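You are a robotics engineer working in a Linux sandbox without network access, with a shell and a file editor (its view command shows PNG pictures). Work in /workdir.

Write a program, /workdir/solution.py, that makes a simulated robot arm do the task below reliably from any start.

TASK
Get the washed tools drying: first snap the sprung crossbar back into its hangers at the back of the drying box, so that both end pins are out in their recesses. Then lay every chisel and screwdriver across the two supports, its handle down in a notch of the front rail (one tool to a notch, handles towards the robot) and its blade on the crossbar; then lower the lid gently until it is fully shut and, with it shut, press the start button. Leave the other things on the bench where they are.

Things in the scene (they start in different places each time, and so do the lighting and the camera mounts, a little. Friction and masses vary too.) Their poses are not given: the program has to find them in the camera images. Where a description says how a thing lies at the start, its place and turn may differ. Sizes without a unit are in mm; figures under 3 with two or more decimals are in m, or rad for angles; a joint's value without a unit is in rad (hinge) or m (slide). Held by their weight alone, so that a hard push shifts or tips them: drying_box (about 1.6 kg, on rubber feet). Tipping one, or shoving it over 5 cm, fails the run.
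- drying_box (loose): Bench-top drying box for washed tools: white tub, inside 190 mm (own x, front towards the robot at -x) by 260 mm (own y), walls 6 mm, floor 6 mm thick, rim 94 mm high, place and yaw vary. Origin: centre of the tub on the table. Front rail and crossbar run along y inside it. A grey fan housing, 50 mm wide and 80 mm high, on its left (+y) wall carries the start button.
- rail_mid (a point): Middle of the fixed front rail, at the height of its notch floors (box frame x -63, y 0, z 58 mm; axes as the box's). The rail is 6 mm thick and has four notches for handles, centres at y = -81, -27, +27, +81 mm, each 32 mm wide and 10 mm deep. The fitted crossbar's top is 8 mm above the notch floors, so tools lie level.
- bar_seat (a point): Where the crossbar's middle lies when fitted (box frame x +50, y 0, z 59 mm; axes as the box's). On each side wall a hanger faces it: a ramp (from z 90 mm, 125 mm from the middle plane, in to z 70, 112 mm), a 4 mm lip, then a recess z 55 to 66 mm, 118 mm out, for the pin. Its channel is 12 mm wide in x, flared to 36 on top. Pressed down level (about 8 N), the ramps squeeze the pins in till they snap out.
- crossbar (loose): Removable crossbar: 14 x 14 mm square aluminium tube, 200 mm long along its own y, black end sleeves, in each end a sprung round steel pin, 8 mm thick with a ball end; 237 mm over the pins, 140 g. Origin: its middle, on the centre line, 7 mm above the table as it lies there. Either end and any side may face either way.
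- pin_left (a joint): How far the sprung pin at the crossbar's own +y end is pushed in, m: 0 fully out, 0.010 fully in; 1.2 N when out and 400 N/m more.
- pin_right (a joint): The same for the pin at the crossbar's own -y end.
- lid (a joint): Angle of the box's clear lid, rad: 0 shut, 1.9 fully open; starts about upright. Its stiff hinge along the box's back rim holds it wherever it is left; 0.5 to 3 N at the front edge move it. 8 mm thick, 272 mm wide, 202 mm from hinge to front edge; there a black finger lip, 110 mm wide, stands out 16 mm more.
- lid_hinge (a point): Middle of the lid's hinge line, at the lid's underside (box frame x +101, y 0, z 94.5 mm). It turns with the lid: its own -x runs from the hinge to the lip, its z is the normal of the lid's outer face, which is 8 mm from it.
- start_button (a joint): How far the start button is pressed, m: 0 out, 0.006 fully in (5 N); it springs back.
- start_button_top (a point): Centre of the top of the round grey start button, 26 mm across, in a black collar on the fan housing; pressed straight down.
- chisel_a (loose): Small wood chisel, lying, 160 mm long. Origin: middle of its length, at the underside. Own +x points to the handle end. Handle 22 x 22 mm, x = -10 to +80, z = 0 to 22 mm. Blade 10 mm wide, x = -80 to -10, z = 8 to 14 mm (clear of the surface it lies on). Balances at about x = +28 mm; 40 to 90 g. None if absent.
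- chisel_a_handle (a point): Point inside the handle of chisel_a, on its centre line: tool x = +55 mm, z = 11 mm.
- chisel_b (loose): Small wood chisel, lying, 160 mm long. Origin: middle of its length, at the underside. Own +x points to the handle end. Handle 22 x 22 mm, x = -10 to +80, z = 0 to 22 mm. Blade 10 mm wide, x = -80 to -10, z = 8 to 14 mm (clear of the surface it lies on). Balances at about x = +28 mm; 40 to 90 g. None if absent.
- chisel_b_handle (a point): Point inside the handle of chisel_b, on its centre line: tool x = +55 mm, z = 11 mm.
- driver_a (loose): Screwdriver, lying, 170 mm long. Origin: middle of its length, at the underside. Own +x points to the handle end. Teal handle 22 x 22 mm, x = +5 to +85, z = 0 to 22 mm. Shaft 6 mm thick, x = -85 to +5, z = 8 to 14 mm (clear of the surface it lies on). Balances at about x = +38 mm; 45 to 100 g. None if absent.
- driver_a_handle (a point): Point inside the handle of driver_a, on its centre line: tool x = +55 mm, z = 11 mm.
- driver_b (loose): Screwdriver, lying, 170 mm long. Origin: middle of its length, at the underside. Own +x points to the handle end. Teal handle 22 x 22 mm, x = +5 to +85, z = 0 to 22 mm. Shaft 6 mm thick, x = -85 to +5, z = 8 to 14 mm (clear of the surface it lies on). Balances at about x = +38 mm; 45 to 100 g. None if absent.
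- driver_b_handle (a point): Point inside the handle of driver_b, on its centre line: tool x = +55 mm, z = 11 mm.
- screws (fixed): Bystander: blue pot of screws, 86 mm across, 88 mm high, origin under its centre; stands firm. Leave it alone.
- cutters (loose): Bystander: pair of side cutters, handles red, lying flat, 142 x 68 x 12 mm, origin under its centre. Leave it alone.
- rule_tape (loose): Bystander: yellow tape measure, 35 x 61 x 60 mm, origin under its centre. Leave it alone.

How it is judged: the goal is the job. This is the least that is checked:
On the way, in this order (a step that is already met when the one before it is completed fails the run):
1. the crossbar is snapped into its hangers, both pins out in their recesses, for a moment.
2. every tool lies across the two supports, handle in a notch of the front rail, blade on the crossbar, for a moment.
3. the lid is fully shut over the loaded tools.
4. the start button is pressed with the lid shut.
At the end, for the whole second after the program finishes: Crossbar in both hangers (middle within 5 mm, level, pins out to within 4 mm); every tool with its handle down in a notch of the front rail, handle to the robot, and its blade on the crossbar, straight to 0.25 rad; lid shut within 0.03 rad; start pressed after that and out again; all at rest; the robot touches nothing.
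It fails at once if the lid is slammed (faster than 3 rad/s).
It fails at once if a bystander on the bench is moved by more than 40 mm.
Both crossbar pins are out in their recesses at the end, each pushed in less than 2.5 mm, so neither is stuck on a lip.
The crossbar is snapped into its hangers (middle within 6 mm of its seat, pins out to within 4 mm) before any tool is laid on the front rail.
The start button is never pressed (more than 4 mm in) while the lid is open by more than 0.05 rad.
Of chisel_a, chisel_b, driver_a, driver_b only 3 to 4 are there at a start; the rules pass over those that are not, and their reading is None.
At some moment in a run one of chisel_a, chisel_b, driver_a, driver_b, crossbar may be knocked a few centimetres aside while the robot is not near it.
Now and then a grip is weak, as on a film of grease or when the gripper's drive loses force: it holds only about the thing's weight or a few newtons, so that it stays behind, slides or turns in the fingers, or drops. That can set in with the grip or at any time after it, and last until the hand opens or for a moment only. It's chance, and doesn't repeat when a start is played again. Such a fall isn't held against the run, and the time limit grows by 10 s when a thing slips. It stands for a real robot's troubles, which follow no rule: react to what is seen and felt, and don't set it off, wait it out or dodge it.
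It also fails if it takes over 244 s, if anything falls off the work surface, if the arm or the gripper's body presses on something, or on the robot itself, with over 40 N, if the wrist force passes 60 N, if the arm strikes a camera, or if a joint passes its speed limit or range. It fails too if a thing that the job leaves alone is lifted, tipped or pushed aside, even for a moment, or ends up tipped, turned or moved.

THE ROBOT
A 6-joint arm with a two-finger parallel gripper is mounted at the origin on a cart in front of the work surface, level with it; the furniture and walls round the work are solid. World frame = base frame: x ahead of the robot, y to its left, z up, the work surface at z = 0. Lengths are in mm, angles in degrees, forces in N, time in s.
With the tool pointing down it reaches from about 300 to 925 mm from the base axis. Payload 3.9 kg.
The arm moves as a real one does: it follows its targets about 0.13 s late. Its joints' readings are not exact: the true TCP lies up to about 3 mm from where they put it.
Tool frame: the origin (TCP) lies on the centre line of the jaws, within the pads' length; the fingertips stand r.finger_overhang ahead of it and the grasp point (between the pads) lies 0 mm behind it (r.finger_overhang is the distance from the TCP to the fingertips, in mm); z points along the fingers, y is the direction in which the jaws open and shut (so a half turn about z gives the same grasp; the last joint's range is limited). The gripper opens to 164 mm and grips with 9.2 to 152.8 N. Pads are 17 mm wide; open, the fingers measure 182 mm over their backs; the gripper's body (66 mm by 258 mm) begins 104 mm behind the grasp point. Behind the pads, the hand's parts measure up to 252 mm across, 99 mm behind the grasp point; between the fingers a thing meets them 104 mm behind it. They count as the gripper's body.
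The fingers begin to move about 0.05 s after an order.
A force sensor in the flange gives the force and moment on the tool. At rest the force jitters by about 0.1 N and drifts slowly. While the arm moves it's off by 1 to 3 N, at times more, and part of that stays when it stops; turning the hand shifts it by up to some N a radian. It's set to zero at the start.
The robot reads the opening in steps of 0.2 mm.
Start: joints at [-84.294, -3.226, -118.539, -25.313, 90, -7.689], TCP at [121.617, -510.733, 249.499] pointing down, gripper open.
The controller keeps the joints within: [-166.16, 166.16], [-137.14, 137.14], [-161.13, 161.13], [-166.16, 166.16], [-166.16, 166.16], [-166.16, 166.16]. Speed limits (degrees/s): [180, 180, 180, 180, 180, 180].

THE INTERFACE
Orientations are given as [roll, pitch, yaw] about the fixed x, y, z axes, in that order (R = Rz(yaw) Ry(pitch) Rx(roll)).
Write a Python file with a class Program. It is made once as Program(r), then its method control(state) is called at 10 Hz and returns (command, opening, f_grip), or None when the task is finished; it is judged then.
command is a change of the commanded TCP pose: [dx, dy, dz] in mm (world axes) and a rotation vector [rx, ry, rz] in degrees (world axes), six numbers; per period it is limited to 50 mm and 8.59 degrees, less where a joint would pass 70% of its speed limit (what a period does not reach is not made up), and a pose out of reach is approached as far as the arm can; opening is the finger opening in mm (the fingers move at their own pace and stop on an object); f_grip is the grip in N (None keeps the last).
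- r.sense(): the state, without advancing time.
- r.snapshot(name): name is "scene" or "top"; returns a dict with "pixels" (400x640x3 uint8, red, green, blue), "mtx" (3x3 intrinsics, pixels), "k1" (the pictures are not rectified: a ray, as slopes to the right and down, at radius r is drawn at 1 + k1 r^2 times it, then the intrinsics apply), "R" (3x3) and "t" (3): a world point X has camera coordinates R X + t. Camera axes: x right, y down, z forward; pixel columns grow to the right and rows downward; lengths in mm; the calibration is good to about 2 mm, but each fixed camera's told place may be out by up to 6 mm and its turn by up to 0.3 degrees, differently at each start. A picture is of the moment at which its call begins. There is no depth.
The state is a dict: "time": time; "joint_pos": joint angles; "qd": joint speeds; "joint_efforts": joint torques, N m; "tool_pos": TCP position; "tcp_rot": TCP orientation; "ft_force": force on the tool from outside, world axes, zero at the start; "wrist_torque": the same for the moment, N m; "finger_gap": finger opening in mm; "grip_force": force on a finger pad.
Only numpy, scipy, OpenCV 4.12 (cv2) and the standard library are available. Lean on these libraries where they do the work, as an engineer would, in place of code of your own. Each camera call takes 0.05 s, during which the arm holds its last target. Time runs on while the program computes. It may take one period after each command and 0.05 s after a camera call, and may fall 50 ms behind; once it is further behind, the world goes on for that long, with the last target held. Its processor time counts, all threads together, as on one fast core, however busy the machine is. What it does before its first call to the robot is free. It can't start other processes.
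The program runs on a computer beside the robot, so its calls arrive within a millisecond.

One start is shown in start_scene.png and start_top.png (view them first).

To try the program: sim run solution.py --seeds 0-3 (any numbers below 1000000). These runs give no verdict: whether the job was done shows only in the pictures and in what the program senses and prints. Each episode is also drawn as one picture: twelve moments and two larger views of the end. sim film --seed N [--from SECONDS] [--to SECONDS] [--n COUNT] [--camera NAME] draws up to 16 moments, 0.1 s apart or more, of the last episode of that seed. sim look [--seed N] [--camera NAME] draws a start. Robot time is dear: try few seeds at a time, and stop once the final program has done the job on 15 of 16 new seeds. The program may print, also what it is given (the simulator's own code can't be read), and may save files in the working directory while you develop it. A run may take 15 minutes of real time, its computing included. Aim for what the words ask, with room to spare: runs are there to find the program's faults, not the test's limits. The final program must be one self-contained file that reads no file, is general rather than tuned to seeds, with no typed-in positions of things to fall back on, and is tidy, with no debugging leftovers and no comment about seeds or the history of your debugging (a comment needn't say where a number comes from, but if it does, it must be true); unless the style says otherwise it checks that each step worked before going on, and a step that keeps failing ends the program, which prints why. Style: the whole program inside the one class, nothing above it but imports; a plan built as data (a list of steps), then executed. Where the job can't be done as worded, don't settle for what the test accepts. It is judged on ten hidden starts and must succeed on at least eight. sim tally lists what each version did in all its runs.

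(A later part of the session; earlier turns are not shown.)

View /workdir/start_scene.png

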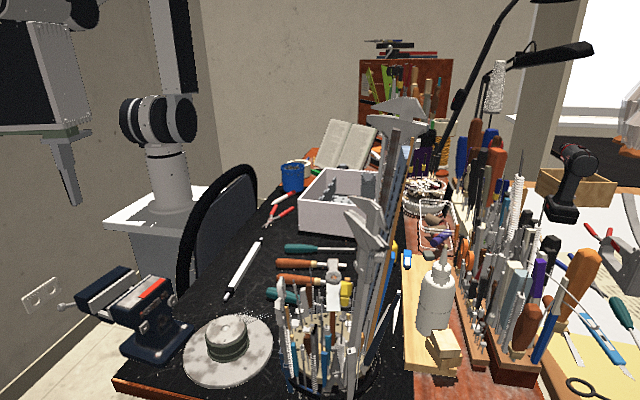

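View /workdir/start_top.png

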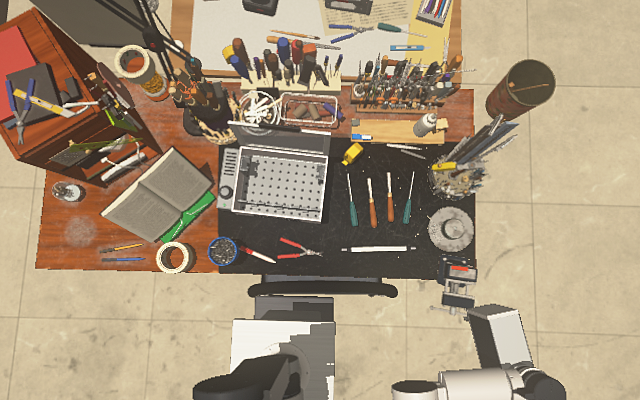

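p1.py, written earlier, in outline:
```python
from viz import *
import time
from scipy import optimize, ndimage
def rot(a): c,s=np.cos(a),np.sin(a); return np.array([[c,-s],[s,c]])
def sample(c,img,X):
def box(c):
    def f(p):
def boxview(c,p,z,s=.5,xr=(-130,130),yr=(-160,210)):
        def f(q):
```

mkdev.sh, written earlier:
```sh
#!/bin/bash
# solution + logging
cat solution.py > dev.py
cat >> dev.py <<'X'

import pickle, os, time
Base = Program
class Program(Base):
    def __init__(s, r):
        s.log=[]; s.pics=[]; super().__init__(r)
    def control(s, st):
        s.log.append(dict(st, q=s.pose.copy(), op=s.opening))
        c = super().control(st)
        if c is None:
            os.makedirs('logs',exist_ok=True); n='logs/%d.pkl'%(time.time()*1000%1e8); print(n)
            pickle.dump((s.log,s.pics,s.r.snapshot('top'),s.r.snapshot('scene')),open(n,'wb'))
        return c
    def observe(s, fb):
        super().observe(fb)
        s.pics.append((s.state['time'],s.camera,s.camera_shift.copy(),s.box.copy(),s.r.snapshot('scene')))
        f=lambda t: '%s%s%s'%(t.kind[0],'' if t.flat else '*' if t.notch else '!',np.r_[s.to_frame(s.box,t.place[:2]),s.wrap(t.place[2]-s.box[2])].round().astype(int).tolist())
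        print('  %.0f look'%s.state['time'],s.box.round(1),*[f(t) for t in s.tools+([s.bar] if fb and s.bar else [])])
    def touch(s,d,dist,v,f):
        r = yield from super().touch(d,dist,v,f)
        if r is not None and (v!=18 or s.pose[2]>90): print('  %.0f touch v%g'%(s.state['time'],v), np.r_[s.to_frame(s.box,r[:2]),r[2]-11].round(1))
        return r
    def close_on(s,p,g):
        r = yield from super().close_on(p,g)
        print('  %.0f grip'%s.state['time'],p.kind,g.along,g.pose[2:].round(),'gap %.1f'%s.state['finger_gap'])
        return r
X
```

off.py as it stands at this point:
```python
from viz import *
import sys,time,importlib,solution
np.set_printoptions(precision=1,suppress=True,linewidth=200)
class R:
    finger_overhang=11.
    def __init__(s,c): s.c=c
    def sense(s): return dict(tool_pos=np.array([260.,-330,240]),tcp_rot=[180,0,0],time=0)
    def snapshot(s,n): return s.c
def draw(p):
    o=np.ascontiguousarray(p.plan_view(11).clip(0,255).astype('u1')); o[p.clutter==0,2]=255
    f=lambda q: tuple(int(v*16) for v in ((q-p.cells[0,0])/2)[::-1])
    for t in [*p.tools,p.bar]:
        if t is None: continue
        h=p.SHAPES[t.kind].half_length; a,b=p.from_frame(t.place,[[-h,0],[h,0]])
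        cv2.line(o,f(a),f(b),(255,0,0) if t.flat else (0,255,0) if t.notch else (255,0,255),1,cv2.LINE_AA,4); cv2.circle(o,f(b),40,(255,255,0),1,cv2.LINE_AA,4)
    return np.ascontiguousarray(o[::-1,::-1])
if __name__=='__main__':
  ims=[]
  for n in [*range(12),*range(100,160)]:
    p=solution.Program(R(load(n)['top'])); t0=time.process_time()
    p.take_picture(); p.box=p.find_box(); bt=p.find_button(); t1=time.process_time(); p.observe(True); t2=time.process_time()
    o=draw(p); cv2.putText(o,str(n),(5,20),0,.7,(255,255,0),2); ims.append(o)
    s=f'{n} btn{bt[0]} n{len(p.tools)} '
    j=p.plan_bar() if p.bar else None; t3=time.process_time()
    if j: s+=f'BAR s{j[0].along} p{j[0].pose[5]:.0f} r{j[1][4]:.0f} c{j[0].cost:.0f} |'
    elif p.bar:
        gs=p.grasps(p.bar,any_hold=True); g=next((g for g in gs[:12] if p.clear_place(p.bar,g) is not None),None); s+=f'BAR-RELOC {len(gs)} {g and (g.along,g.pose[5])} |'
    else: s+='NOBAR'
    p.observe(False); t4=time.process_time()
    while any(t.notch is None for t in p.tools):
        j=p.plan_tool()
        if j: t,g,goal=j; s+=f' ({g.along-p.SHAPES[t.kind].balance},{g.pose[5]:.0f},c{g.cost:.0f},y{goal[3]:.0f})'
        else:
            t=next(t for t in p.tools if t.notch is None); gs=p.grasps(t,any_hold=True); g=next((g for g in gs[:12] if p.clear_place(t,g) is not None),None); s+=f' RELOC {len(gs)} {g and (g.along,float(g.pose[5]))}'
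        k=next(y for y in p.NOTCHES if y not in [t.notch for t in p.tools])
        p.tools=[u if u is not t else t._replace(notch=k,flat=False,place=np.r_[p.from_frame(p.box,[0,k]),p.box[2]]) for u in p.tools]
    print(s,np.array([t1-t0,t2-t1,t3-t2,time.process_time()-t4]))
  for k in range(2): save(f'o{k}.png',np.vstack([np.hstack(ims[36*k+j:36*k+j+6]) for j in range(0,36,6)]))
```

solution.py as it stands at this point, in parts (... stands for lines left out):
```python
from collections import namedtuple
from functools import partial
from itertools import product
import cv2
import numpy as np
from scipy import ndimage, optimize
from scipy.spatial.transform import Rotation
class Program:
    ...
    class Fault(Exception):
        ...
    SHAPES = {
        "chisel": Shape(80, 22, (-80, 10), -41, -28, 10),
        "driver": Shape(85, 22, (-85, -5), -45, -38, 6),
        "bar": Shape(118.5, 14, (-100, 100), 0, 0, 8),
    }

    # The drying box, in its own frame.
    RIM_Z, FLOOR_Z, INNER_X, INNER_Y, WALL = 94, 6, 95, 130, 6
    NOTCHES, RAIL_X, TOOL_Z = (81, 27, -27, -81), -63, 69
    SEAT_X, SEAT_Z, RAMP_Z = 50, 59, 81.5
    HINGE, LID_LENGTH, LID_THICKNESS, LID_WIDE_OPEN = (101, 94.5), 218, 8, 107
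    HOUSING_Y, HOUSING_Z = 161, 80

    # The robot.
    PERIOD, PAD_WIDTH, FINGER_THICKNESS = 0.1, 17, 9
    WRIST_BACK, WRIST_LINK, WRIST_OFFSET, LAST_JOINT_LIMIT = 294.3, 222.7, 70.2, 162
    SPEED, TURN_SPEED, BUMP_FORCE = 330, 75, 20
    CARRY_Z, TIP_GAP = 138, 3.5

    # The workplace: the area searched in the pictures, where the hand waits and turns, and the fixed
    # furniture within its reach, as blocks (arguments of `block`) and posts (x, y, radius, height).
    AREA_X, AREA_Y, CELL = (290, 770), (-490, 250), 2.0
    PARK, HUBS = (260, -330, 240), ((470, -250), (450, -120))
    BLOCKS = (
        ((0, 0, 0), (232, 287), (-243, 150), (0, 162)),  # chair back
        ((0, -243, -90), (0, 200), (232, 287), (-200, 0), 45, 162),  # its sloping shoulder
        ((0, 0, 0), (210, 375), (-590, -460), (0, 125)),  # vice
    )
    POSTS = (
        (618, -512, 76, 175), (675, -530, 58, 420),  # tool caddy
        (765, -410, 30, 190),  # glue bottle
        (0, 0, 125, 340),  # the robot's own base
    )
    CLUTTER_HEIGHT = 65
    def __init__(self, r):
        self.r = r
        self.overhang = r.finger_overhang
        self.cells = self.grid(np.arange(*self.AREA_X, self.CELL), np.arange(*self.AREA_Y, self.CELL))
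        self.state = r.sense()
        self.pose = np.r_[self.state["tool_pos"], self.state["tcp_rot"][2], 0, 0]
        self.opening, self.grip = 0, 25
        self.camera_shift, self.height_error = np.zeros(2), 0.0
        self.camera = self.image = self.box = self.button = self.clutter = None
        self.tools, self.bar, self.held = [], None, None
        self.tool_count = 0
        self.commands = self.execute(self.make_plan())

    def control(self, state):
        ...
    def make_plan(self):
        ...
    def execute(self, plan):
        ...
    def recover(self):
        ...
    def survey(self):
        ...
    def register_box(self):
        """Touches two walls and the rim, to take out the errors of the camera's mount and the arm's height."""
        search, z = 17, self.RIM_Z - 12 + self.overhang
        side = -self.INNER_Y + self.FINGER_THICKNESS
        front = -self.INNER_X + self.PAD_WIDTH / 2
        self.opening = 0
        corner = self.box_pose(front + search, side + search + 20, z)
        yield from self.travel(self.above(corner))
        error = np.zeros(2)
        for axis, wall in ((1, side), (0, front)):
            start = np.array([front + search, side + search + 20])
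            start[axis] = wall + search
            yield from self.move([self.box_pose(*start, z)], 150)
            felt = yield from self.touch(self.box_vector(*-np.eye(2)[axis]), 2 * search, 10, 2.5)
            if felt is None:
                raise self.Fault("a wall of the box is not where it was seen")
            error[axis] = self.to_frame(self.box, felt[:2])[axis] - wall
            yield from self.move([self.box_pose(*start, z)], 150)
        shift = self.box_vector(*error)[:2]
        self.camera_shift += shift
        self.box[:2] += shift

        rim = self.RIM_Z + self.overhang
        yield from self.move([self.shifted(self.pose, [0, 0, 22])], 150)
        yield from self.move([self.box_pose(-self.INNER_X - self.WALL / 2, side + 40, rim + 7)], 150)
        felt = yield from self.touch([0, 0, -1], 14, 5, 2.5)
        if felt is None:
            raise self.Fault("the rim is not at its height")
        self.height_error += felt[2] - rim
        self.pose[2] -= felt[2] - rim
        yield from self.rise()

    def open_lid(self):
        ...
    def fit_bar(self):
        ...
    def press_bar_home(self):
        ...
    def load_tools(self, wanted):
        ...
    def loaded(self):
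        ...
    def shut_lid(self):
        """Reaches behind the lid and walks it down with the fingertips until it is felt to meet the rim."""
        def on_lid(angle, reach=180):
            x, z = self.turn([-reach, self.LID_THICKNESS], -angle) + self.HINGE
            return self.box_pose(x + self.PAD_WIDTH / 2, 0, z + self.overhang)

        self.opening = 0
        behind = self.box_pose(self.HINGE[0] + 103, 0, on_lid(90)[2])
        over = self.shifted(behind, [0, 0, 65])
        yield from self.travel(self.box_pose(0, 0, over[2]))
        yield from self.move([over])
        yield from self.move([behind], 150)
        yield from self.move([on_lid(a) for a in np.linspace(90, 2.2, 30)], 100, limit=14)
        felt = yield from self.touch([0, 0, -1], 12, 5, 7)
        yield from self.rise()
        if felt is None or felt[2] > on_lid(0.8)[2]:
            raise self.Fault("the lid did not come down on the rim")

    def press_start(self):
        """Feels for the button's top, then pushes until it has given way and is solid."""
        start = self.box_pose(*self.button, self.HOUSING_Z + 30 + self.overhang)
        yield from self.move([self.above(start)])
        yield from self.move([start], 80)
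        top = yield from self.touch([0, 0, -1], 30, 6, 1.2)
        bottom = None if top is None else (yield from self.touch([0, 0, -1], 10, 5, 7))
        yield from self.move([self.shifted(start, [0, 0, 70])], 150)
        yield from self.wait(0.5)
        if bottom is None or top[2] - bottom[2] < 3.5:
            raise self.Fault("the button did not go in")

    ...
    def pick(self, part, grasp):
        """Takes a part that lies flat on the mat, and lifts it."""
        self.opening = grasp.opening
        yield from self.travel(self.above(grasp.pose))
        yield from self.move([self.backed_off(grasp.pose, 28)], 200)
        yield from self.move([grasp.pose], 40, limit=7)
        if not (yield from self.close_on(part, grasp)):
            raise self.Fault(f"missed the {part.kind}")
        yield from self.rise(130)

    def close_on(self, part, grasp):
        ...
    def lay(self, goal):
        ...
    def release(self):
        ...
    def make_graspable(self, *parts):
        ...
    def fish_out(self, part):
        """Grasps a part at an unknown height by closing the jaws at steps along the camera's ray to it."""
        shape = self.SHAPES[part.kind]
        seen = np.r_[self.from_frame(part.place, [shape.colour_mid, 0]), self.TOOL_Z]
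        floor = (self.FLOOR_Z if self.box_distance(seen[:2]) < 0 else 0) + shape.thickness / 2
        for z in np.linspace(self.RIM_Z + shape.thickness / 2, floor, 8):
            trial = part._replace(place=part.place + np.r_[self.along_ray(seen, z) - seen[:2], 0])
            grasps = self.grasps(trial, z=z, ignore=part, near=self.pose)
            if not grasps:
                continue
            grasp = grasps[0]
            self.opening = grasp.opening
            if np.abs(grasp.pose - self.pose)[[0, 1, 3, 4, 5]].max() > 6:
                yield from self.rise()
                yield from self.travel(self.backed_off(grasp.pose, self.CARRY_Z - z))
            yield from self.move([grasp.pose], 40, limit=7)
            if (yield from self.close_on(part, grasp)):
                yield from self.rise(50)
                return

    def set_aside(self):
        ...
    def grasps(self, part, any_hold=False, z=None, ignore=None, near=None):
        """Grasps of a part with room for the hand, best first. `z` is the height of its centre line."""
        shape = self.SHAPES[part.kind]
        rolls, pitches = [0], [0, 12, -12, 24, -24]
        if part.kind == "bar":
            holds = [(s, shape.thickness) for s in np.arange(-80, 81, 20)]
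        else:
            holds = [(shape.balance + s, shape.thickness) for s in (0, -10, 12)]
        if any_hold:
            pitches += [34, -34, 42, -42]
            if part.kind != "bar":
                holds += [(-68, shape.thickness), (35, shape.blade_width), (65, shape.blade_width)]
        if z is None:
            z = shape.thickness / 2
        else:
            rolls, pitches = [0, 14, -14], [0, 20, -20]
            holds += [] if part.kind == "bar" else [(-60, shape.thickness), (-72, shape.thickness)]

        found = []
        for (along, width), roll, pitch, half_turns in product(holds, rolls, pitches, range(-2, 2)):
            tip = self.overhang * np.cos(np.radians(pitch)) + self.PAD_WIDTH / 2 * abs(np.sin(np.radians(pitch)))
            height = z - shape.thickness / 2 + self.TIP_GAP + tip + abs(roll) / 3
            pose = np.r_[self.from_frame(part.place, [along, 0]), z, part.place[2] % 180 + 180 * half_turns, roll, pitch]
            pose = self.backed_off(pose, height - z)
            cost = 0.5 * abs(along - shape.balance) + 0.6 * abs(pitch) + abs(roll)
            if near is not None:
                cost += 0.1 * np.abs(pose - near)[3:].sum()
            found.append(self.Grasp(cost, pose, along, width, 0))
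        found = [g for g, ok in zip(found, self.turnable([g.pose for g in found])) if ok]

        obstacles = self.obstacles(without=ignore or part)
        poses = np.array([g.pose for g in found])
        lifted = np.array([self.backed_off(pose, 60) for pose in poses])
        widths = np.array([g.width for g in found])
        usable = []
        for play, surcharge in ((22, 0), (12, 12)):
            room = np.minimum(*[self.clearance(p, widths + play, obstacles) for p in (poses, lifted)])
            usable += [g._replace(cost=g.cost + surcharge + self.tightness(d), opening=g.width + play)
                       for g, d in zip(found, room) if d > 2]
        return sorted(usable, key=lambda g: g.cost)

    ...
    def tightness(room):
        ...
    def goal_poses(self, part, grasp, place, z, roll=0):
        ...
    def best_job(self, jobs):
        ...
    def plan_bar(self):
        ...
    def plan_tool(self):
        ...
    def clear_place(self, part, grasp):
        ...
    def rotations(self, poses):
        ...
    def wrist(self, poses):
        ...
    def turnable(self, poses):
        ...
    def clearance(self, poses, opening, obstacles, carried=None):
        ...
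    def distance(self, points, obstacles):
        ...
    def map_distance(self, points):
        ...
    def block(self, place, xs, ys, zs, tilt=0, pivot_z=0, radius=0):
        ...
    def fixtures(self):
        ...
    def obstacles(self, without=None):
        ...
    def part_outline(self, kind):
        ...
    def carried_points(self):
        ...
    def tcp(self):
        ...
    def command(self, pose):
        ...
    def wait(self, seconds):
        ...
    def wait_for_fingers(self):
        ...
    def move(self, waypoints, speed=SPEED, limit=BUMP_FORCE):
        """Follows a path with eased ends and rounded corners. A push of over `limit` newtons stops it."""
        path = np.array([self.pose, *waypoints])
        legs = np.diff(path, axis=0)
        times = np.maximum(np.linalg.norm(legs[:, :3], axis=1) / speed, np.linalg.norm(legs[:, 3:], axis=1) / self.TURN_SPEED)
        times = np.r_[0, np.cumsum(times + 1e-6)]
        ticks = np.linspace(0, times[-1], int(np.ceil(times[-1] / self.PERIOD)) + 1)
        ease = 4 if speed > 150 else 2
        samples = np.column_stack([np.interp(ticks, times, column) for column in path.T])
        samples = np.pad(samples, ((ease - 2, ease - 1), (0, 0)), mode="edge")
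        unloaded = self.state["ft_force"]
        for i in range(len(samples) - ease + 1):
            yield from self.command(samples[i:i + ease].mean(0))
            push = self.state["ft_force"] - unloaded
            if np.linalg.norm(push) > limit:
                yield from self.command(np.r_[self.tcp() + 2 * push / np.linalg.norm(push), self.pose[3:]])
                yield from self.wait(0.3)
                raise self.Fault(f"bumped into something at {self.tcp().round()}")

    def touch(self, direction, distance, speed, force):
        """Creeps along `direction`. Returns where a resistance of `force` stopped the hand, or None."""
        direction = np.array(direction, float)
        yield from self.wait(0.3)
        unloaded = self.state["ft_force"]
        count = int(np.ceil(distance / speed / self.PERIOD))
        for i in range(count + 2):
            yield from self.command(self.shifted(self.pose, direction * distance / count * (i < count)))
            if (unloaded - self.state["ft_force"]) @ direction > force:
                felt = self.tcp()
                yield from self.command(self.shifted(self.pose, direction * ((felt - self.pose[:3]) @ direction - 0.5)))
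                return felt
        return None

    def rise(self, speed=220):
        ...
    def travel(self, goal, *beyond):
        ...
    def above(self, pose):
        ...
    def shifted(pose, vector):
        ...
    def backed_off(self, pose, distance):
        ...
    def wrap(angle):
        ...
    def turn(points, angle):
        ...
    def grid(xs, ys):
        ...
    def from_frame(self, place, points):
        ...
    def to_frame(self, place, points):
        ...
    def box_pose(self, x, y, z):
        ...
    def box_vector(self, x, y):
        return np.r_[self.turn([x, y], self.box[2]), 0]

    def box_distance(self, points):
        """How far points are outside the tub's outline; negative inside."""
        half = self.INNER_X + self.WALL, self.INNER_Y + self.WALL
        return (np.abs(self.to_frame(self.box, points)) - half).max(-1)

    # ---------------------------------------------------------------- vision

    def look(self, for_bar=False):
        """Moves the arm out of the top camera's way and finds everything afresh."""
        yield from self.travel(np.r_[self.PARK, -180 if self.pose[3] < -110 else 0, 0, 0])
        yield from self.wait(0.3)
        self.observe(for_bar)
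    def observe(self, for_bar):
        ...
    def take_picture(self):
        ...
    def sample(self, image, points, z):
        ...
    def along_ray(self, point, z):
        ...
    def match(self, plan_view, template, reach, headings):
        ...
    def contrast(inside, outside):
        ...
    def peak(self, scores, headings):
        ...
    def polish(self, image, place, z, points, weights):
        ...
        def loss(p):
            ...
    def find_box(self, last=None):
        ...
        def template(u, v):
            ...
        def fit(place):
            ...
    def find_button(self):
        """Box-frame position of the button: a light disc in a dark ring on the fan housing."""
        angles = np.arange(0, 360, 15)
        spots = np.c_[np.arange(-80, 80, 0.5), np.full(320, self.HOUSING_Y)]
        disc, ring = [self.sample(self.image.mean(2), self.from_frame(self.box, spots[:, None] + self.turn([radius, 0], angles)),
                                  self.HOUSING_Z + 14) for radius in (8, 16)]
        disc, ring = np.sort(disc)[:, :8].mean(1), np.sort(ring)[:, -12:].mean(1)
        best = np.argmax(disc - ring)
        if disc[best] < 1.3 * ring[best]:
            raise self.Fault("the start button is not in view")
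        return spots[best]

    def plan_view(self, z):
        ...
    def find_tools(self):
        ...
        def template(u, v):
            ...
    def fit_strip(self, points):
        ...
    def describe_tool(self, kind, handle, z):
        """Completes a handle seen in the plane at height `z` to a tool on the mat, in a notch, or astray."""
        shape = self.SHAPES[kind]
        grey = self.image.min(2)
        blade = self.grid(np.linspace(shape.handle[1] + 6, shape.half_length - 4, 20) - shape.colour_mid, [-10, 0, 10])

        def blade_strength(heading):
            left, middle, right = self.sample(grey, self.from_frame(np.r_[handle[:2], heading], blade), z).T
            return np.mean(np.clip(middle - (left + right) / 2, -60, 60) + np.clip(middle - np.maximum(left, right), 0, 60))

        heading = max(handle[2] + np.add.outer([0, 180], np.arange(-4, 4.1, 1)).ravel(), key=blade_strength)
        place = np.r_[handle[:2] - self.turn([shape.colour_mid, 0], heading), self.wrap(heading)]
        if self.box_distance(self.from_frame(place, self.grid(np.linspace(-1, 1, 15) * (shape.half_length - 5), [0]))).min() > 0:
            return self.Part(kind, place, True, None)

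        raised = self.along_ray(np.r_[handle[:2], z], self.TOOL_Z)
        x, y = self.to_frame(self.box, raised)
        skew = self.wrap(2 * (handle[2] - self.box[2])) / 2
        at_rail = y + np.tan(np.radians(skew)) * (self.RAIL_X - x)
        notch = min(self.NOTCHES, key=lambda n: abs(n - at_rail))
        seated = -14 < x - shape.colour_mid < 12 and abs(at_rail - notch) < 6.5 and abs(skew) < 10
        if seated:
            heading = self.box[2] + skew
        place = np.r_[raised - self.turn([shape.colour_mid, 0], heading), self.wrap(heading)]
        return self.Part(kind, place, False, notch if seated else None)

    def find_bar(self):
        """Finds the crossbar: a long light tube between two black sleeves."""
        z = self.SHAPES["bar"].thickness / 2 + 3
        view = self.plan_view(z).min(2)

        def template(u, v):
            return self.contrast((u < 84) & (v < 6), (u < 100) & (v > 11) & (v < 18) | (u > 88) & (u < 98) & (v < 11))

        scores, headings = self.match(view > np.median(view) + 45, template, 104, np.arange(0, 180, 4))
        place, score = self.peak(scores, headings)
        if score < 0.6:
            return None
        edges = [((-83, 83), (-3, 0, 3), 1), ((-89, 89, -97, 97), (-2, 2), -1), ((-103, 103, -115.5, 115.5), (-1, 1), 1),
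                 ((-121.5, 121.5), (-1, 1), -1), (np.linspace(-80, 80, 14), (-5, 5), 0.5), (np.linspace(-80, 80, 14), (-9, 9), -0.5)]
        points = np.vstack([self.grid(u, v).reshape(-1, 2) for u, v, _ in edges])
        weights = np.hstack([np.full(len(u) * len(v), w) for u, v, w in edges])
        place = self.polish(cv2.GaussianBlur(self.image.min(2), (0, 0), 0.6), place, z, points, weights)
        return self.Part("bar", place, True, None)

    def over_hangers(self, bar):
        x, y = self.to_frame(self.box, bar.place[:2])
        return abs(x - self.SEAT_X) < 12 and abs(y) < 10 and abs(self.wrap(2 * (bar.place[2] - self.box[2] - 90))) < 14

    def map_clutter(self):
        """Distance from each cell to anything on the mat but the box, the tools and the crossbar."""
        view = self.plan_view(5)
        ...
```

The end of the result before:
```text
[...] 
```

```bash
cd /workdir; python3 - <<'E'
from off import *
from p1 import boxview
ims=[]
for n in [150,100,119,130]:
    c=load(n)['top'];p=solution.Program(R(c)); p.take_picture(); b=p.find_box(); print(b)
    o=boxview(c,np.r_[b[:2],np.radians(b[2])],94,.8,(-130,130),(-170,220)).copy(); cv2.rectangle(o,(int((220-133)/.8),40),(int((220+133)/.8),285),(255,0,0)); ims.append(o)
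save('z.png',np.hstack(ims))
E
```

View /workdir/z.png

```text
[620.2  25.7  -2.7]
[559.7  24.6  -6.5]
[569.5  25.   -5.3]
[569.7  18.   -2.1]
```

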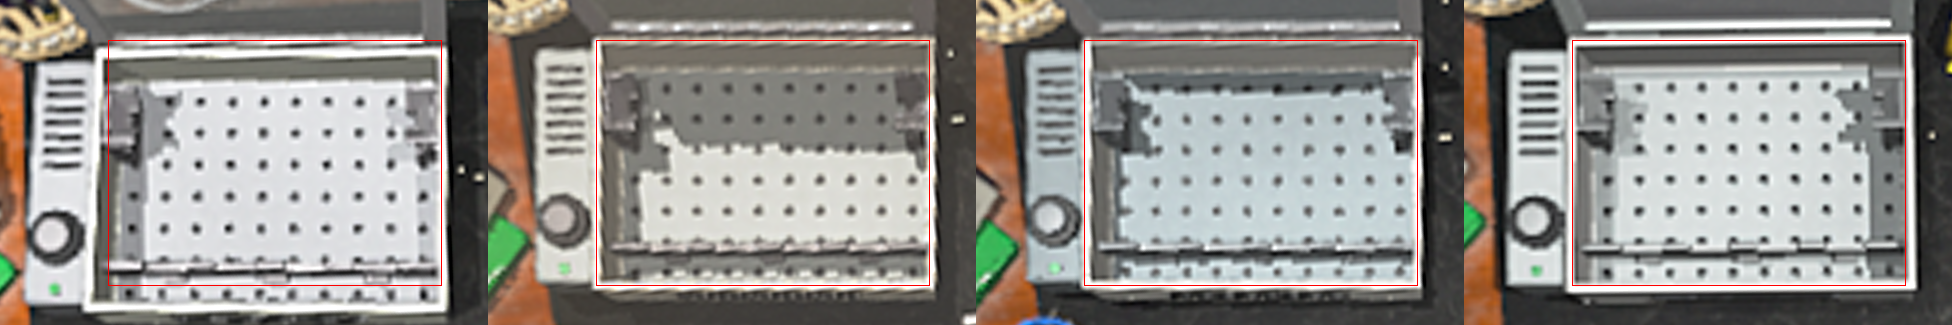

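```bash
cd /workdir; python3 - <<'E'
s=open('solution.py').read()
def rep(a,b):
    global s
    assert s.count(a)==1,a
    s=s.replace(a,b)
def between(a,b,new):
    global s
    i=s.index(a); j=s.index(b,i); s=s[:i]+new+s[j:]
between("        disc, ring = [self.sample","        return spots[best]",'''        shade = np.log(self.image.mean(2) + 10)
        disc, ring = [self.sample(shade, self.from_frame(self.box, spots[:, None] + self.turn([radius, 0], angles)), z)
                      for radius, z in ((8, self.BUTTON_Z), (17, self.BUTTON_Z - 9))]
        scores = disc.mean(1) - ring.mean(1) - 0.5 * disc.std(1)
        best = np.argmax(scores)
        if scores[best] < 0.3:
            raise self.Fault("the start button is not in view")
''')
rep("HOUSING_Y, HOUSING_Z = 161, 80","HOUSING_Y, BUTTON_Z = 161, 103")
rep("self.HOUSING_Z + 30 + self.overhang","self.BUTTON_Z + 6 + self.overhang")
rep("[0, 0, -1], 30, 6, 1.2)","[0, 0, -1], 12, 5, 1.2)")
rep("[0, 0, -1], 10, 5, 7))","[0, 0, -1], 12, 3.5, 7.5))")
rep('''                yield from self.command(self.shifted(self.pose, direction * ((felt - self.pose[:3]) @ direction - 0.5)))
''','''                yield from self.command(self.shifted(self.pose, direction * ((felt - self.pose[:3]) @ direction - 3)))
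                yield from self.wait(0.2)
''')
rep('Returns where a resistance of `force` stopped the hand, or None."""','At a resistance of `force` it backs off and returns where that was felt."""')
rep("np.linspace(90, 2.2, 30)","np.linspace(90, 1.6, 30)")
rep("[0, 0, -1], 12, 5, 7)","[0, 0, -1], 9, 3, 5)")
rep("[0, 0, -1], 14, 5, 2.5)","[0, 0, -1], 14, 4, 2.5)")
rep('''            if np.linalg.norm(push) > limit:
''','''            if np.linalg.norm(push) > limit + self.FORCE_PER_DEGREE * np.linalg.norm((self.pose - path[0])[3:]):
''')
rep("SPEED, TURN_SPEED, BUMP_FORCE = 330, 75, 20","SPEED, TURN_SPEED, BUMP_FORCE = 330, 75, 18\n    FORCE_PER_DEGREE = 0.08  # how far turning the hand may shift the force reading")
rep("yield from self.move([grasp.pose], 40, limit=7)\n        if not","yield from self.move([grasp.pose], 30, limit=7)\n        if not")
rep("yield from self.move([grasp.pose], 40, limit=7)\n            if (","yield from self.move([self.backed_off(grasp.pose, 12)], 60, limit=7)\n            yield from self.move([grasp.pose], 20, limit=6)\n            if (")
rep("self.backed_off(grasp.pose, 28)","self.backed_off(grasp.pose, 24)")
rep("np.arange(-80, 81, 20)","np.arange(-90, 91, 10)")
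rep("rolls, pitches = [0, 14, -14], [0, 20, -20]","rolls, pitches = [0, 12, -12, 22, -22], [0, 20, -20]")
between("    def find_bar(self):","        edges = [",'''    def find_bar(self):
        """Finds the crossbar, a light tube between black sleeves: on the mat, or else as something new in the box."""
        z = self.SHAPES["bar"].thickness / 2 + 3
        view = self.plan_view(z).min(2)
        directions = np.arange(0, 180, 4)
        if self.empty_box is None:
            self.empty_box = self.image

        def on_mat(u, v):
            return self.contrast((u < 84) & (v < 6), (u < 100) & (v > 11) & (v < 18) | (u > 88) & (u < 98) & (v < 11))

        def newcomer(u, v):
            return self.contrast((u < 80) & (v < 5), (u > 86) & (u < 98) & (v < 5))

        place, score = self.peak(*self.match(view > np.median(view) + 45, on_mat, 104, directions))
        if score < 0.6 or not self.clear_of_box("bar", place):
            change = np.log((self.image.mean(2) + 10) / (self.empty_box.mean(2) + 10))
            scores, headings = self.match(np.minimum(self.sample(change, self.cells, self.TOOL_Z), 0.6), newcomer, 100, directions)
            place, score = self.peak(scores * (self.box_distance(self.cells) < 100), headings)
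            return self.Part("bar", place, False, None) if score > 0.4 else None
''')
rep("self.camera = self.image = self.box =","self.camera = self.image = self.empty_box = self.box =")
rep("        if self.box_distance(self.from_frame(place, self.grid(np.linspace(-1, 1, 15) * (shape.half_length - 5), [0]))).min() > 0:\n","        if self.clear_of_box(kind, place):\n")
rep("    # ---------------------------------------------------------------- vision",'''    def clear_of_box(self, kind, place):
        line = self.grid(np.linspace(-1, 1, 15) * (self.SHAPES[kind].half_length - 2), [0])
        return self.box_distance(self.from_frame(place, line)).min() > 0

    # ---------------------------------------------------------------- vision''')
open('solution.py','w').write(s)
E
sed -i 's/range(100,160)\]/[k for k in range(100,160) if k!=150],0]/; s/\*\[k for/*[k for/' off.py
OMP_NUM_THREADS=1 python3 off.py | cut -c1-150 | grep -E "RELOC 0|None|BAR-|s-?[789]0|btn[^-]|Err"
python3 - <<'E'
from off import *
p=solution.Program(R(load(8)['top'])); p.take_picture(); p.box=p.find_box(); p.observe(True); p.tools=[]
for h in (60,75,90,110):
  print(h)
  for x in range(430,310,-20):
    s=''
    for y in range(-170,-360,-25):
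        p.bar=p.Part('bar',np.array([x,y,h],float),True,None); j=p.plan_bar()
        s+='%5s'%(j[0].along if j else 'R' if p.grasps(p.bar,any_hold=True) else '.')
    print(x,s)
E
./mkdev.sh; sim run dev.py --seeds 20-23
```

```text
108 btn-45.5 n4 BAR s80 p24 r-25 c54 | (0,0,c0,y-2) (0,0,c0,y-2) (0,-12,c7,y-2) RELOC 48 (-38, 0.0) [0.2 0.4 0.1 0.2]
112 btn-45.5 n4 BAR s-10 p0 r-25 c5 | (0,0,c0,y-7) (0,0,c0,y-7) (0,-12,c7,y-7) RELOC 0 None [0.2 0.4 0.2 0.1]
113 btn-44.0 n4 BAR s0 p0 r25 c0 | (0,0,c0,y1) (-10,0,c5,y1) (0,0,c0,y1) RELOC 0 None [0.2 0.4 0.2 0.1]
124 btn-46.5 n4 BAR s-80 p24 r25 c71 | (0,0,c0,y3) (0,0,c0,y3) (0,12,c7,y3) (0,0,c9,y3) [0.2 0.4 0.1 0.1]
126 btn-44.5 n4 BAR s0 p0 r25 c0 | (0,0,c0,y6) (0,0,c0,y6) (0,0,c0,y6) RELOC 0 None [0.2 0.4 0.1 0.1]
128 btn-44.5 n4 BAR s0 p-12 r-25 c7 | (0,0,c0,y-2) (0,0,c0,y-2) (0,-12,c7,y-2) RELOC 0 None [0.1 0.3 0.1 0.1]
132 btn-44.5 n4 BAR s70 p-24 r25 c83 | (-10,0,c20,y5) RELOC 40 (-38, 0.0) RELOC 52 (-38, 0.0) (0,12,c7,y-175) [0.1 0.3 0.1 0.2]
142 btn-45.5 n4 BAR s-30 p24 r25 c29 | (0,0,c0,y6) (0,0,c2,y6) (0,-12,c7,y6) RELOC 0 None [0.1 0.4 0.1 0.1]
157 btn-44.5 n4 BAR s-70 p-24 r-25 c49 | (0,0,c0,y-4) (0,0,c0,y-4) (0,-12,c10,y-4) RELOC 0 None [0.1 0.3 0.1 0.1]
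60
430     0    0    0    0    0    0    0    0
410     0   10   10   10   10   10   10    0
390    20   40   50   30   30   30   30  -10
370     R   60   60   80   60   70  -30  -10
350     .    R    R    R    R    R  -20    0
330     .    .    .    .    .    .    .  -10
75
430     0    0    0    0    0    0    0    0
410     .   10   40   30   30  -30    0   10
390     .    .  -90  -80  -50  -30    0    0
370     .    R  -90  -70  -50  -30    0    0
350     .    .  -80  -60  -40  -20    0    0
330     .    .    .    .    .    0  -10   10
90
430     0    0    0    0    0    0    0    0
410     R  -90  -70  -40  -20    0    0    0
390     R  -90  -70  -40  -20    0    0    0
370     R  -90  -70  -40  -20    0    0    0
350     R  -90  -70  -40  -20    0    0    0
330     R  -80  -60  -40  -40  -10    0    0
110
430   -10    0    0    0    0    0    0    0
410   -10  -10  -10    0    0    0    0    0
390   -70  -50  -20    0    0  -10    0    0
370   -80  -50  -30  -10  -10    0    0    0
350   -80  -60  -40  -20  -10    0    0    0
330   -90  -70  -40  -20    0    0  -10  -10
seed 20: ran (105.75 s, 1.9 s of it while the program computed)
  peaks (forces smoothed over 0.04 s; joint_speed as a share of its limit): {'wrist_N': 15.76, 'joint_speed': 0.51}
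  printed:
      5 touch v10 [ -69.5 -112.9   82.5]
      7 touch v10 [-83.  -84.4  82.7]
      10 touch v4 [-97.8 -81.5  95.9]
      16 look [5.797e+02 1.310e+01 3.000e-01] d[-35, -344, -8] d[-44, -402, -9] c[-62, -188, -16] c[-45, -282, -6] b[-198, -288, 82]
      21 grip bar -30 [ 17. -98.   0.  24.] gap 12.8
      35 touch v5 [51.4 -0.2 65.8]
      38 look [5.797e+02 1.310e+01 3.000e-01] d[-35, -344, -8] d[-44, -402, -9] c[-62, -188, -16] c[-45, -282, -6]
      42 grip chisel -16 [ 14. -16.   0.   0.] gap 21.3
      50 look [5.797e+02 1.310e+01 3.000e-01] d[-34, -344, -8] d[-44, -401, -9] c*[0, 82, 2] c[-44, -282, -6]
      54 grip chisel -28 [14. -5.  0.  0.] gap 21.3
      62 look [5.796e+02 1.300e+01 3.000e-01] d[-34, -344, -8] d[-43, -402, -9] c*[1, 82, 2] c*[0, 28, 1]
      66 grip driver -38 [14. -8.  0.  0.] gap 21.0
      74 look [5.796e+02 1.300e+01 3.000e-01] d*[0, -26, 0] d[-44, -402, -9] c*[0, 82, 2] c*[0, 28, 0]
      78 grip driver -38 [14. -9.  0.  0.] gap 21.0
      86 look [5.796e+02 1.300e+01 3.000e-01] d*[0, -26, 1] d*[0, -80, 1] c*[1, 82, 2] c*[-1, 28, 0]
      96 touch v3 [-70.1  -0.4 102.6]
      100 touch v5 [-43.9 160.6 102.2]
      103 touch v3.5 [-43.8 160.6  96.1]
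    Finished after 104 s.
    logs/24930899.pkl
seed 21: ran (122.62 s, 2.17 s of it while the program computed)
  peaks (forces smoothed over 0.04 s; joint_speed as a share of its limit): {'wrist_N': 14.41, 'joint_speed': 0.45}
  printed:
      6 touch v10 [ -69.4 -126.7   82.6]
      10 touch v10 [-90.2 -84.4  82.6]
      13 touch v4 [-97.8 -81.5  95.8]
      19 look [584.8  20.6  -5.8] d[-25, -281, 5] d[-13, -225, -5] c[-5, -413, 7] c[-16, -355, 8] b[-191, -276, 69]
      23 grip bar 80 [17. 63.  0. 24.] gap 12.2
      37 touch v5 [51.5 -0.2 65.9]
      40 look [584.8  20.6  -5.8] d[-25, -281, 5] d[-13, -225, -5] c[29, -377, 4] c[-5, -413, 7]
      44 grip driver -38 [ 14. -11.   0.   0.] gap 21.0
      52 look [584.8  20.6  -5.7] d[-25, -281, 5] d*[1, 83, 1] c[29, -377, 4] c[-5, -413, 7]
      56 grip driver -38 [14. -1.  0.  0.] gap 21.0
      64 look [584.8  20.6  -5.8] d*[1, 82, 1] d*[0, 28, 1] c[29, -377, 4] c[-5, -413, 7]
      69 grip chisel -68 [  14. -179.    0.    0.] gap 21.0
      75 touch v25 [ -74.2 -326.     7.4]
      78 look [584.8  20.6  -5.8] d*[1, 82, 1] d*[0, 28, 0] c[29, -377, 4] c[-9, -318, 5]
      83 grip chisel -28 [14. -1.  0.  0.] gap 21.5
      91 look [584.8  20.6  -5.8] d*[0, 28, 0] d*[1, 82, 1] c[29, -377, 4] c*[2, -26, 2]
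      95 grip chisel -28 [ 17.  -2.   0. -24.] gap 21.5
      103 look [584.6  20.6  -5.8] d*[1, 83, 2] d*[1, 27, 0] c*[1, -80, 2] c*[2, -25, 2]
      113 touch v3 [-70.1  -0.3 102.6]
      116 touch v5 [-44.9 160.6 102.3]
      120 touch v3.5 [-44.8 160.6  96.2]
    Finished after 121 s.
    logs/24945736.pkl
seed 22: ran (109.76 s, 1.91 s of it while the program computed)
  peaks (forces smoothed over 0.04 s; joint_speed as a share of its limit): {'wrist_N': 16.46, 'joint_speed': 0.53}
  printed:
      6 touch v10 [ -69.4 -119.5   82.6]
      8 touch v10 [-84.  -84.2  82.7]
      11 touch v4 [-97.9 -81.5  95.8]
      17 look [541.1  30.4   1.8] d[7, -176, 179] d[-20, -423, 6] c[-15, -362, -13] c[-11, -298, 2] b[-149, -292, 84]
      22 grip bar -30 [ 17. -94.   0.  24.] gap 12.8
      36 touch v5 [51.3 -0.2 65.7]
      39 look [541.1  30.4   1.8] d[7, -177, 179] d[-20, -423, 6] c[-15, -362, -13] c[-11, -298, 2]
      44 grip driver -38 [  14. -179.    0.    0.] gap 21.0
      54 look [541.1  30.4   1.8] d*[2, 80, 0] d[-20, -423, 5] c[-15, -362, -13] c[-11, -298, 3]
      58 grip chisel -28 [14.  4.  0.  0.] gap 21.5
      66 look [541.1  30.5   1.8] d*[2, 80, 0] d[-21, -423, 6] c[-15, -362, -12] c*[2, 27, 2]
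      70 grip chisel -28 [ 14. -10.   0.   0.] gap 21.3
      78 look [541.1  30.5   1.8] d*[2, 80, 1] d[-20, -424, 6] c*[2, -28, 0] c*[2, 26, 2]
      82 grip driver -38 [ 16.   7.   0. -12.] gap 21.0
      90 look [541.1  30.5   1.8] d*[2, 80, 0] d*[3, -82, 0] c*[2, -28, 1] c*[2, 26, 1]
      100 touch v3 [-70.2  -0.5 102.6]
      104 touch v5 [-44.4 160.6 101.3]
      107 touch v3.5 [-44.3 160.6  96. ]
    Finished after 108 s.
    logs/24937976.pkl
seed 23: ran (126.28 s, 2.33 s of it while the program computed)
  peaks (forces smoothed over 0.04 s; joint_speed as a share of its limit): {'wrist_N': 14.42, 'joint_speed': 0.54}
  printed:
      5 touch v10 [ -69.4 -117.9   82.6]
      8 touch v10 [-86.2 -84.4  82.6]
      11 touch v4 [-97.9 -81.4  95.8]
      17 look [544.1   3.3  -5.6] d[79, -379, 6] d[9, -270, 10] c[28, -329, 1] c[-9, -179, 175] b[-128, -281, 90]
      21 grip bar -30 [ 17.  85.   0. -24.] gap 12.8
      35 touch v5 [51.6 -0.1 65.8]
      38 look [544.1   3.3  -5.6] d[9, -270, 9] d[52, -442, 4] c[29, -329, 1] c[-9, -179, 175]
      42 grip driver -38 [14.  4.  0.  0.] gap 21.0
      50 look [544.2   3.4  -5.6] d*[3, 81, 0] d[52, -443, 4] c[28, -329, 1] c[-10, -179, 175]
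      54 grip chisel -28 [14. -5.  0.  0.] gap 21.3
    54 s, load tool 2: the chisel slipped out of the fingers
      56 look [544.2   3.4  -5.6] d[52, -442, 4] d*[3, 80, 0] c[-11, -179, 175] c[28, -329, -1]
      60 grip chisel -28 [14. -7.  0.  0.] gap 21.5
      68 look [544.2   3.4  -5.6] d*[2, 81, 0] d[51, -442, 4] c*[2, 28, 3] c[-10, -179, 175]
      72 grip driver -26 [ 16.  -1.   0. -12.] gap 20.8
      80 look [544.2   3.4  -5.6] d*[3, 81, 0] d*[3, -27, 0] c*[2, 28, 3] c[-10, -179, 175]
      84 grip chisel -28 [ 14. -11.   0.   0.] gap 21.3
      93 look [544.2   3.4  -5.6] d*[2, 81, 0] d*[3, -27, -1] c[-6, -240, 111] c*[2, 28, 3]
      97 grip chisel -28 [ 14. 105.   0.   0.] gap 21.3
      106 look [544.2   3.4  -5.6] d*[3, 81, 0] d*[3, -27, 0] c*[2, 28, 3] c*[2, -81, 0]
      116 touch v3 [-70.1  -0.4 102.5]
      120 touch v5 [-44.4 160.6 102.2]
      124 touch v3.5 [-44.3 160.7  96.2]
    Finished after 125 s.
    logs/24963444.pkl
seed 20 drawn, picture: /workdir/pics/film_20_20.png
seed 21 drawn, picture: /workdir/pics/film_20_21.png
seed 22 drawn, picture: /workdir/pics/film_20_22.png
seed 23 drawn, picture: /workdir/pics/film_20_23.png
4 run
```

View /workdir/pics/film_20_23.png

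View /workdir/o1.png

```bash
cd /workdir; python3 - <<'E'
from off import *
for n in (112,113,126,128,142,157):
    p=solution.Program(R(load(n)['top'])); p.take_picture(); p.box=p.find_box(); p.observe(True); print(n,[(t.kind,t.place) for t in p.tools])
E
```

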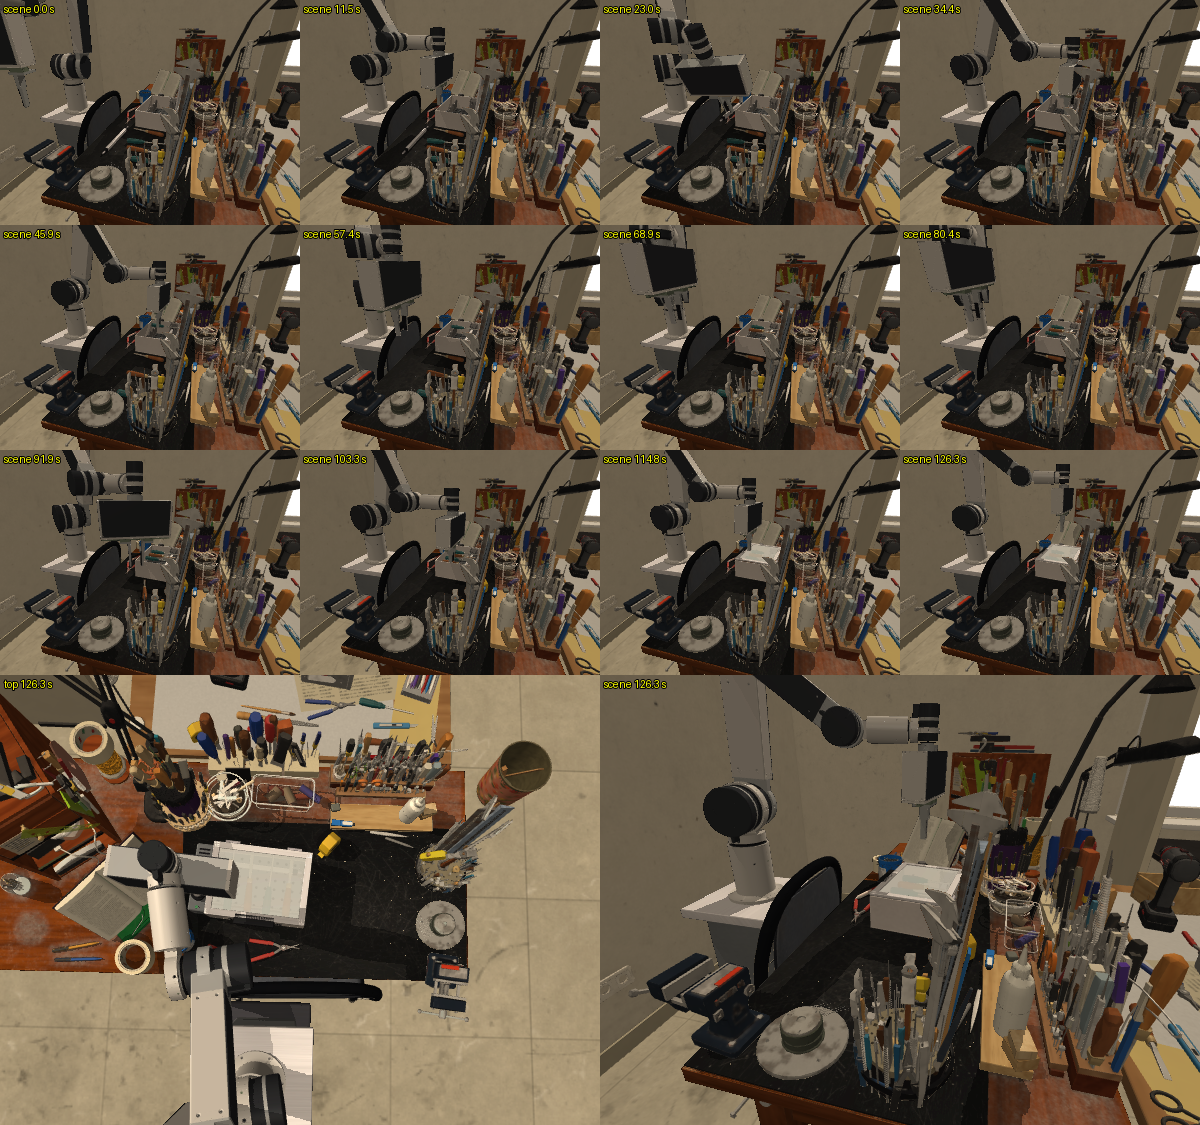

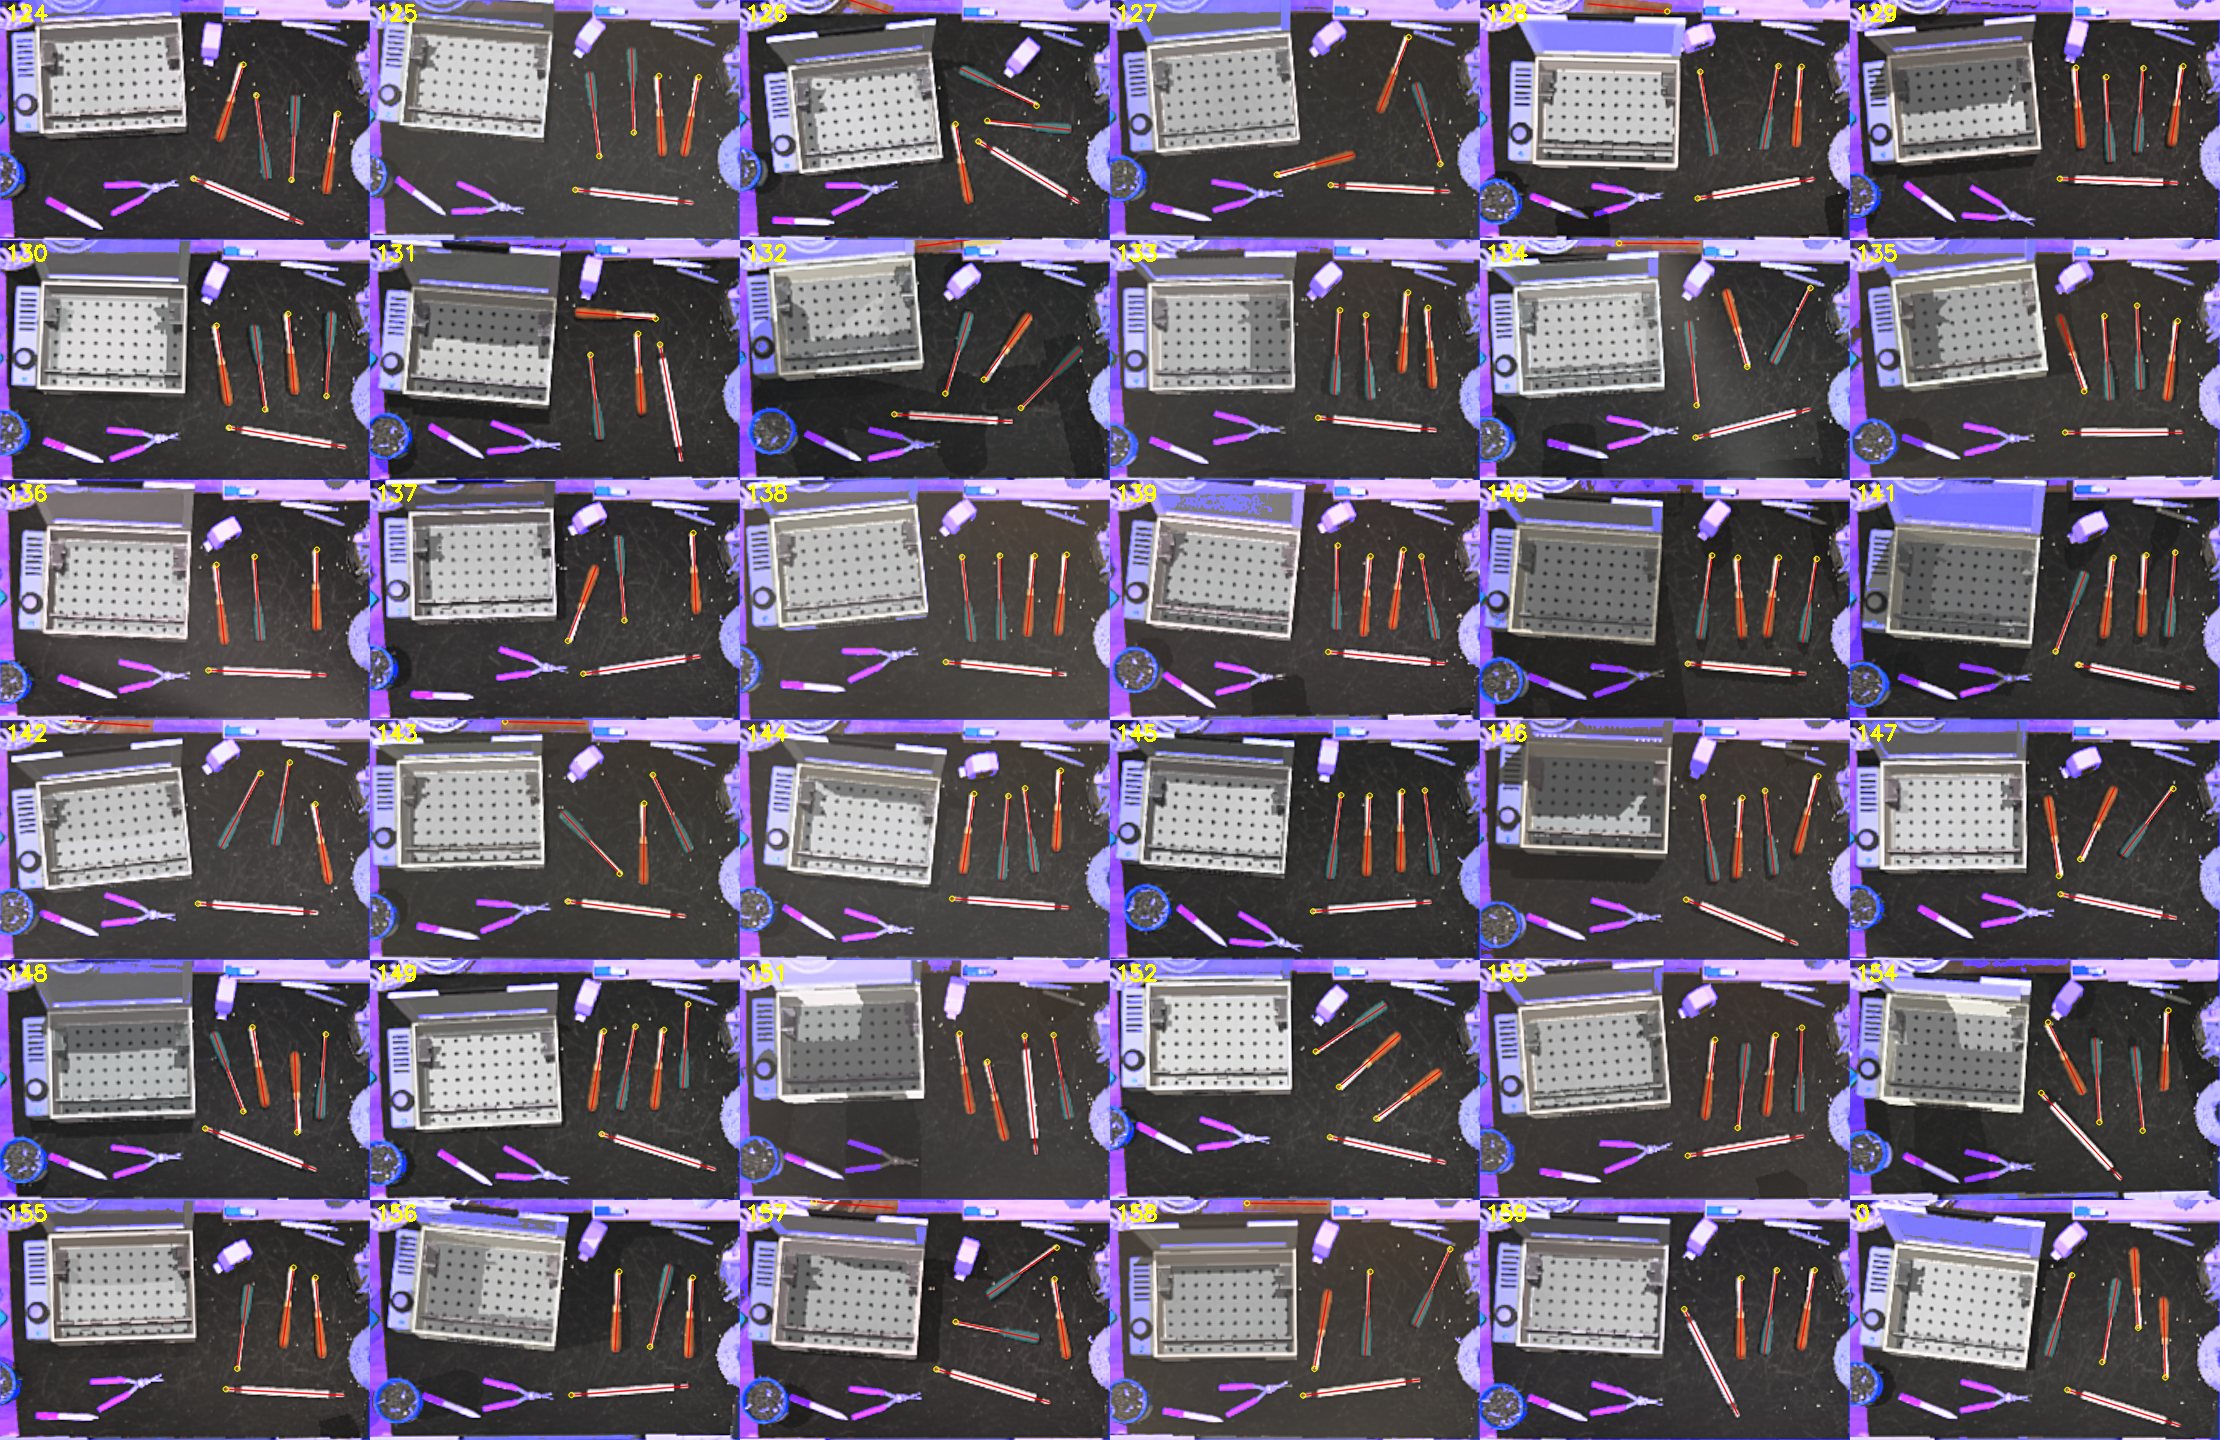

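```text
112 [('driver', array([ 514.3, -188.9,   27.1])), ('driver', array([ 524.6, -270.7,   41. ])), ('chisel', array([ 568.1, -404.2,  -15.3])), ('chisel', array([759.9,  23.3,  85.3]))]
113 [('driver', array([ 519. , -200.1,    0.8])), ('driver', array([ 510.5, -400.1,  -18.2])), ('chisel', array([ 552., -328.,    1.])), ('chisel', array([760.8,  25. ,  91.5]))]
126 [('driver', array([ 518.1, -330.1,   83.7])), ('driver', array([ 594.9, -267.7, -116. ])), ('chisel', array([ 441.8, -195.2,    9.5])), ('chisel', array([768.8,  28.7,  71.4]))]
128 [('driver', array([ 541.7, -205.5,    9.4])), ('driver', array([ 553.6, -332.3,  -10.6])), ('chisel', array([ 555.9, -387.8,   -4.6])), ('chisel', array([753.9, -45.9, -95.5]))]
142 [('driver', array([ 600.4, -315.1,  -10.5])), ('driver', array([ 587.5, -232. ,  -28.2])), ('chisel', array([ 521.8, -394.9,    9.4])), ('chisel', array([761.9,  30.2,  86.2]))]
157 [('driver', array([ 507.6, -265.4,   78. ])), ('driver', array([ 625.5, -314.7,  -55.3])), ('chisel', array([ 531.7, -392.1,    8.6])), ('chisel', array([759.4,  21.4,  85.2]))]
```

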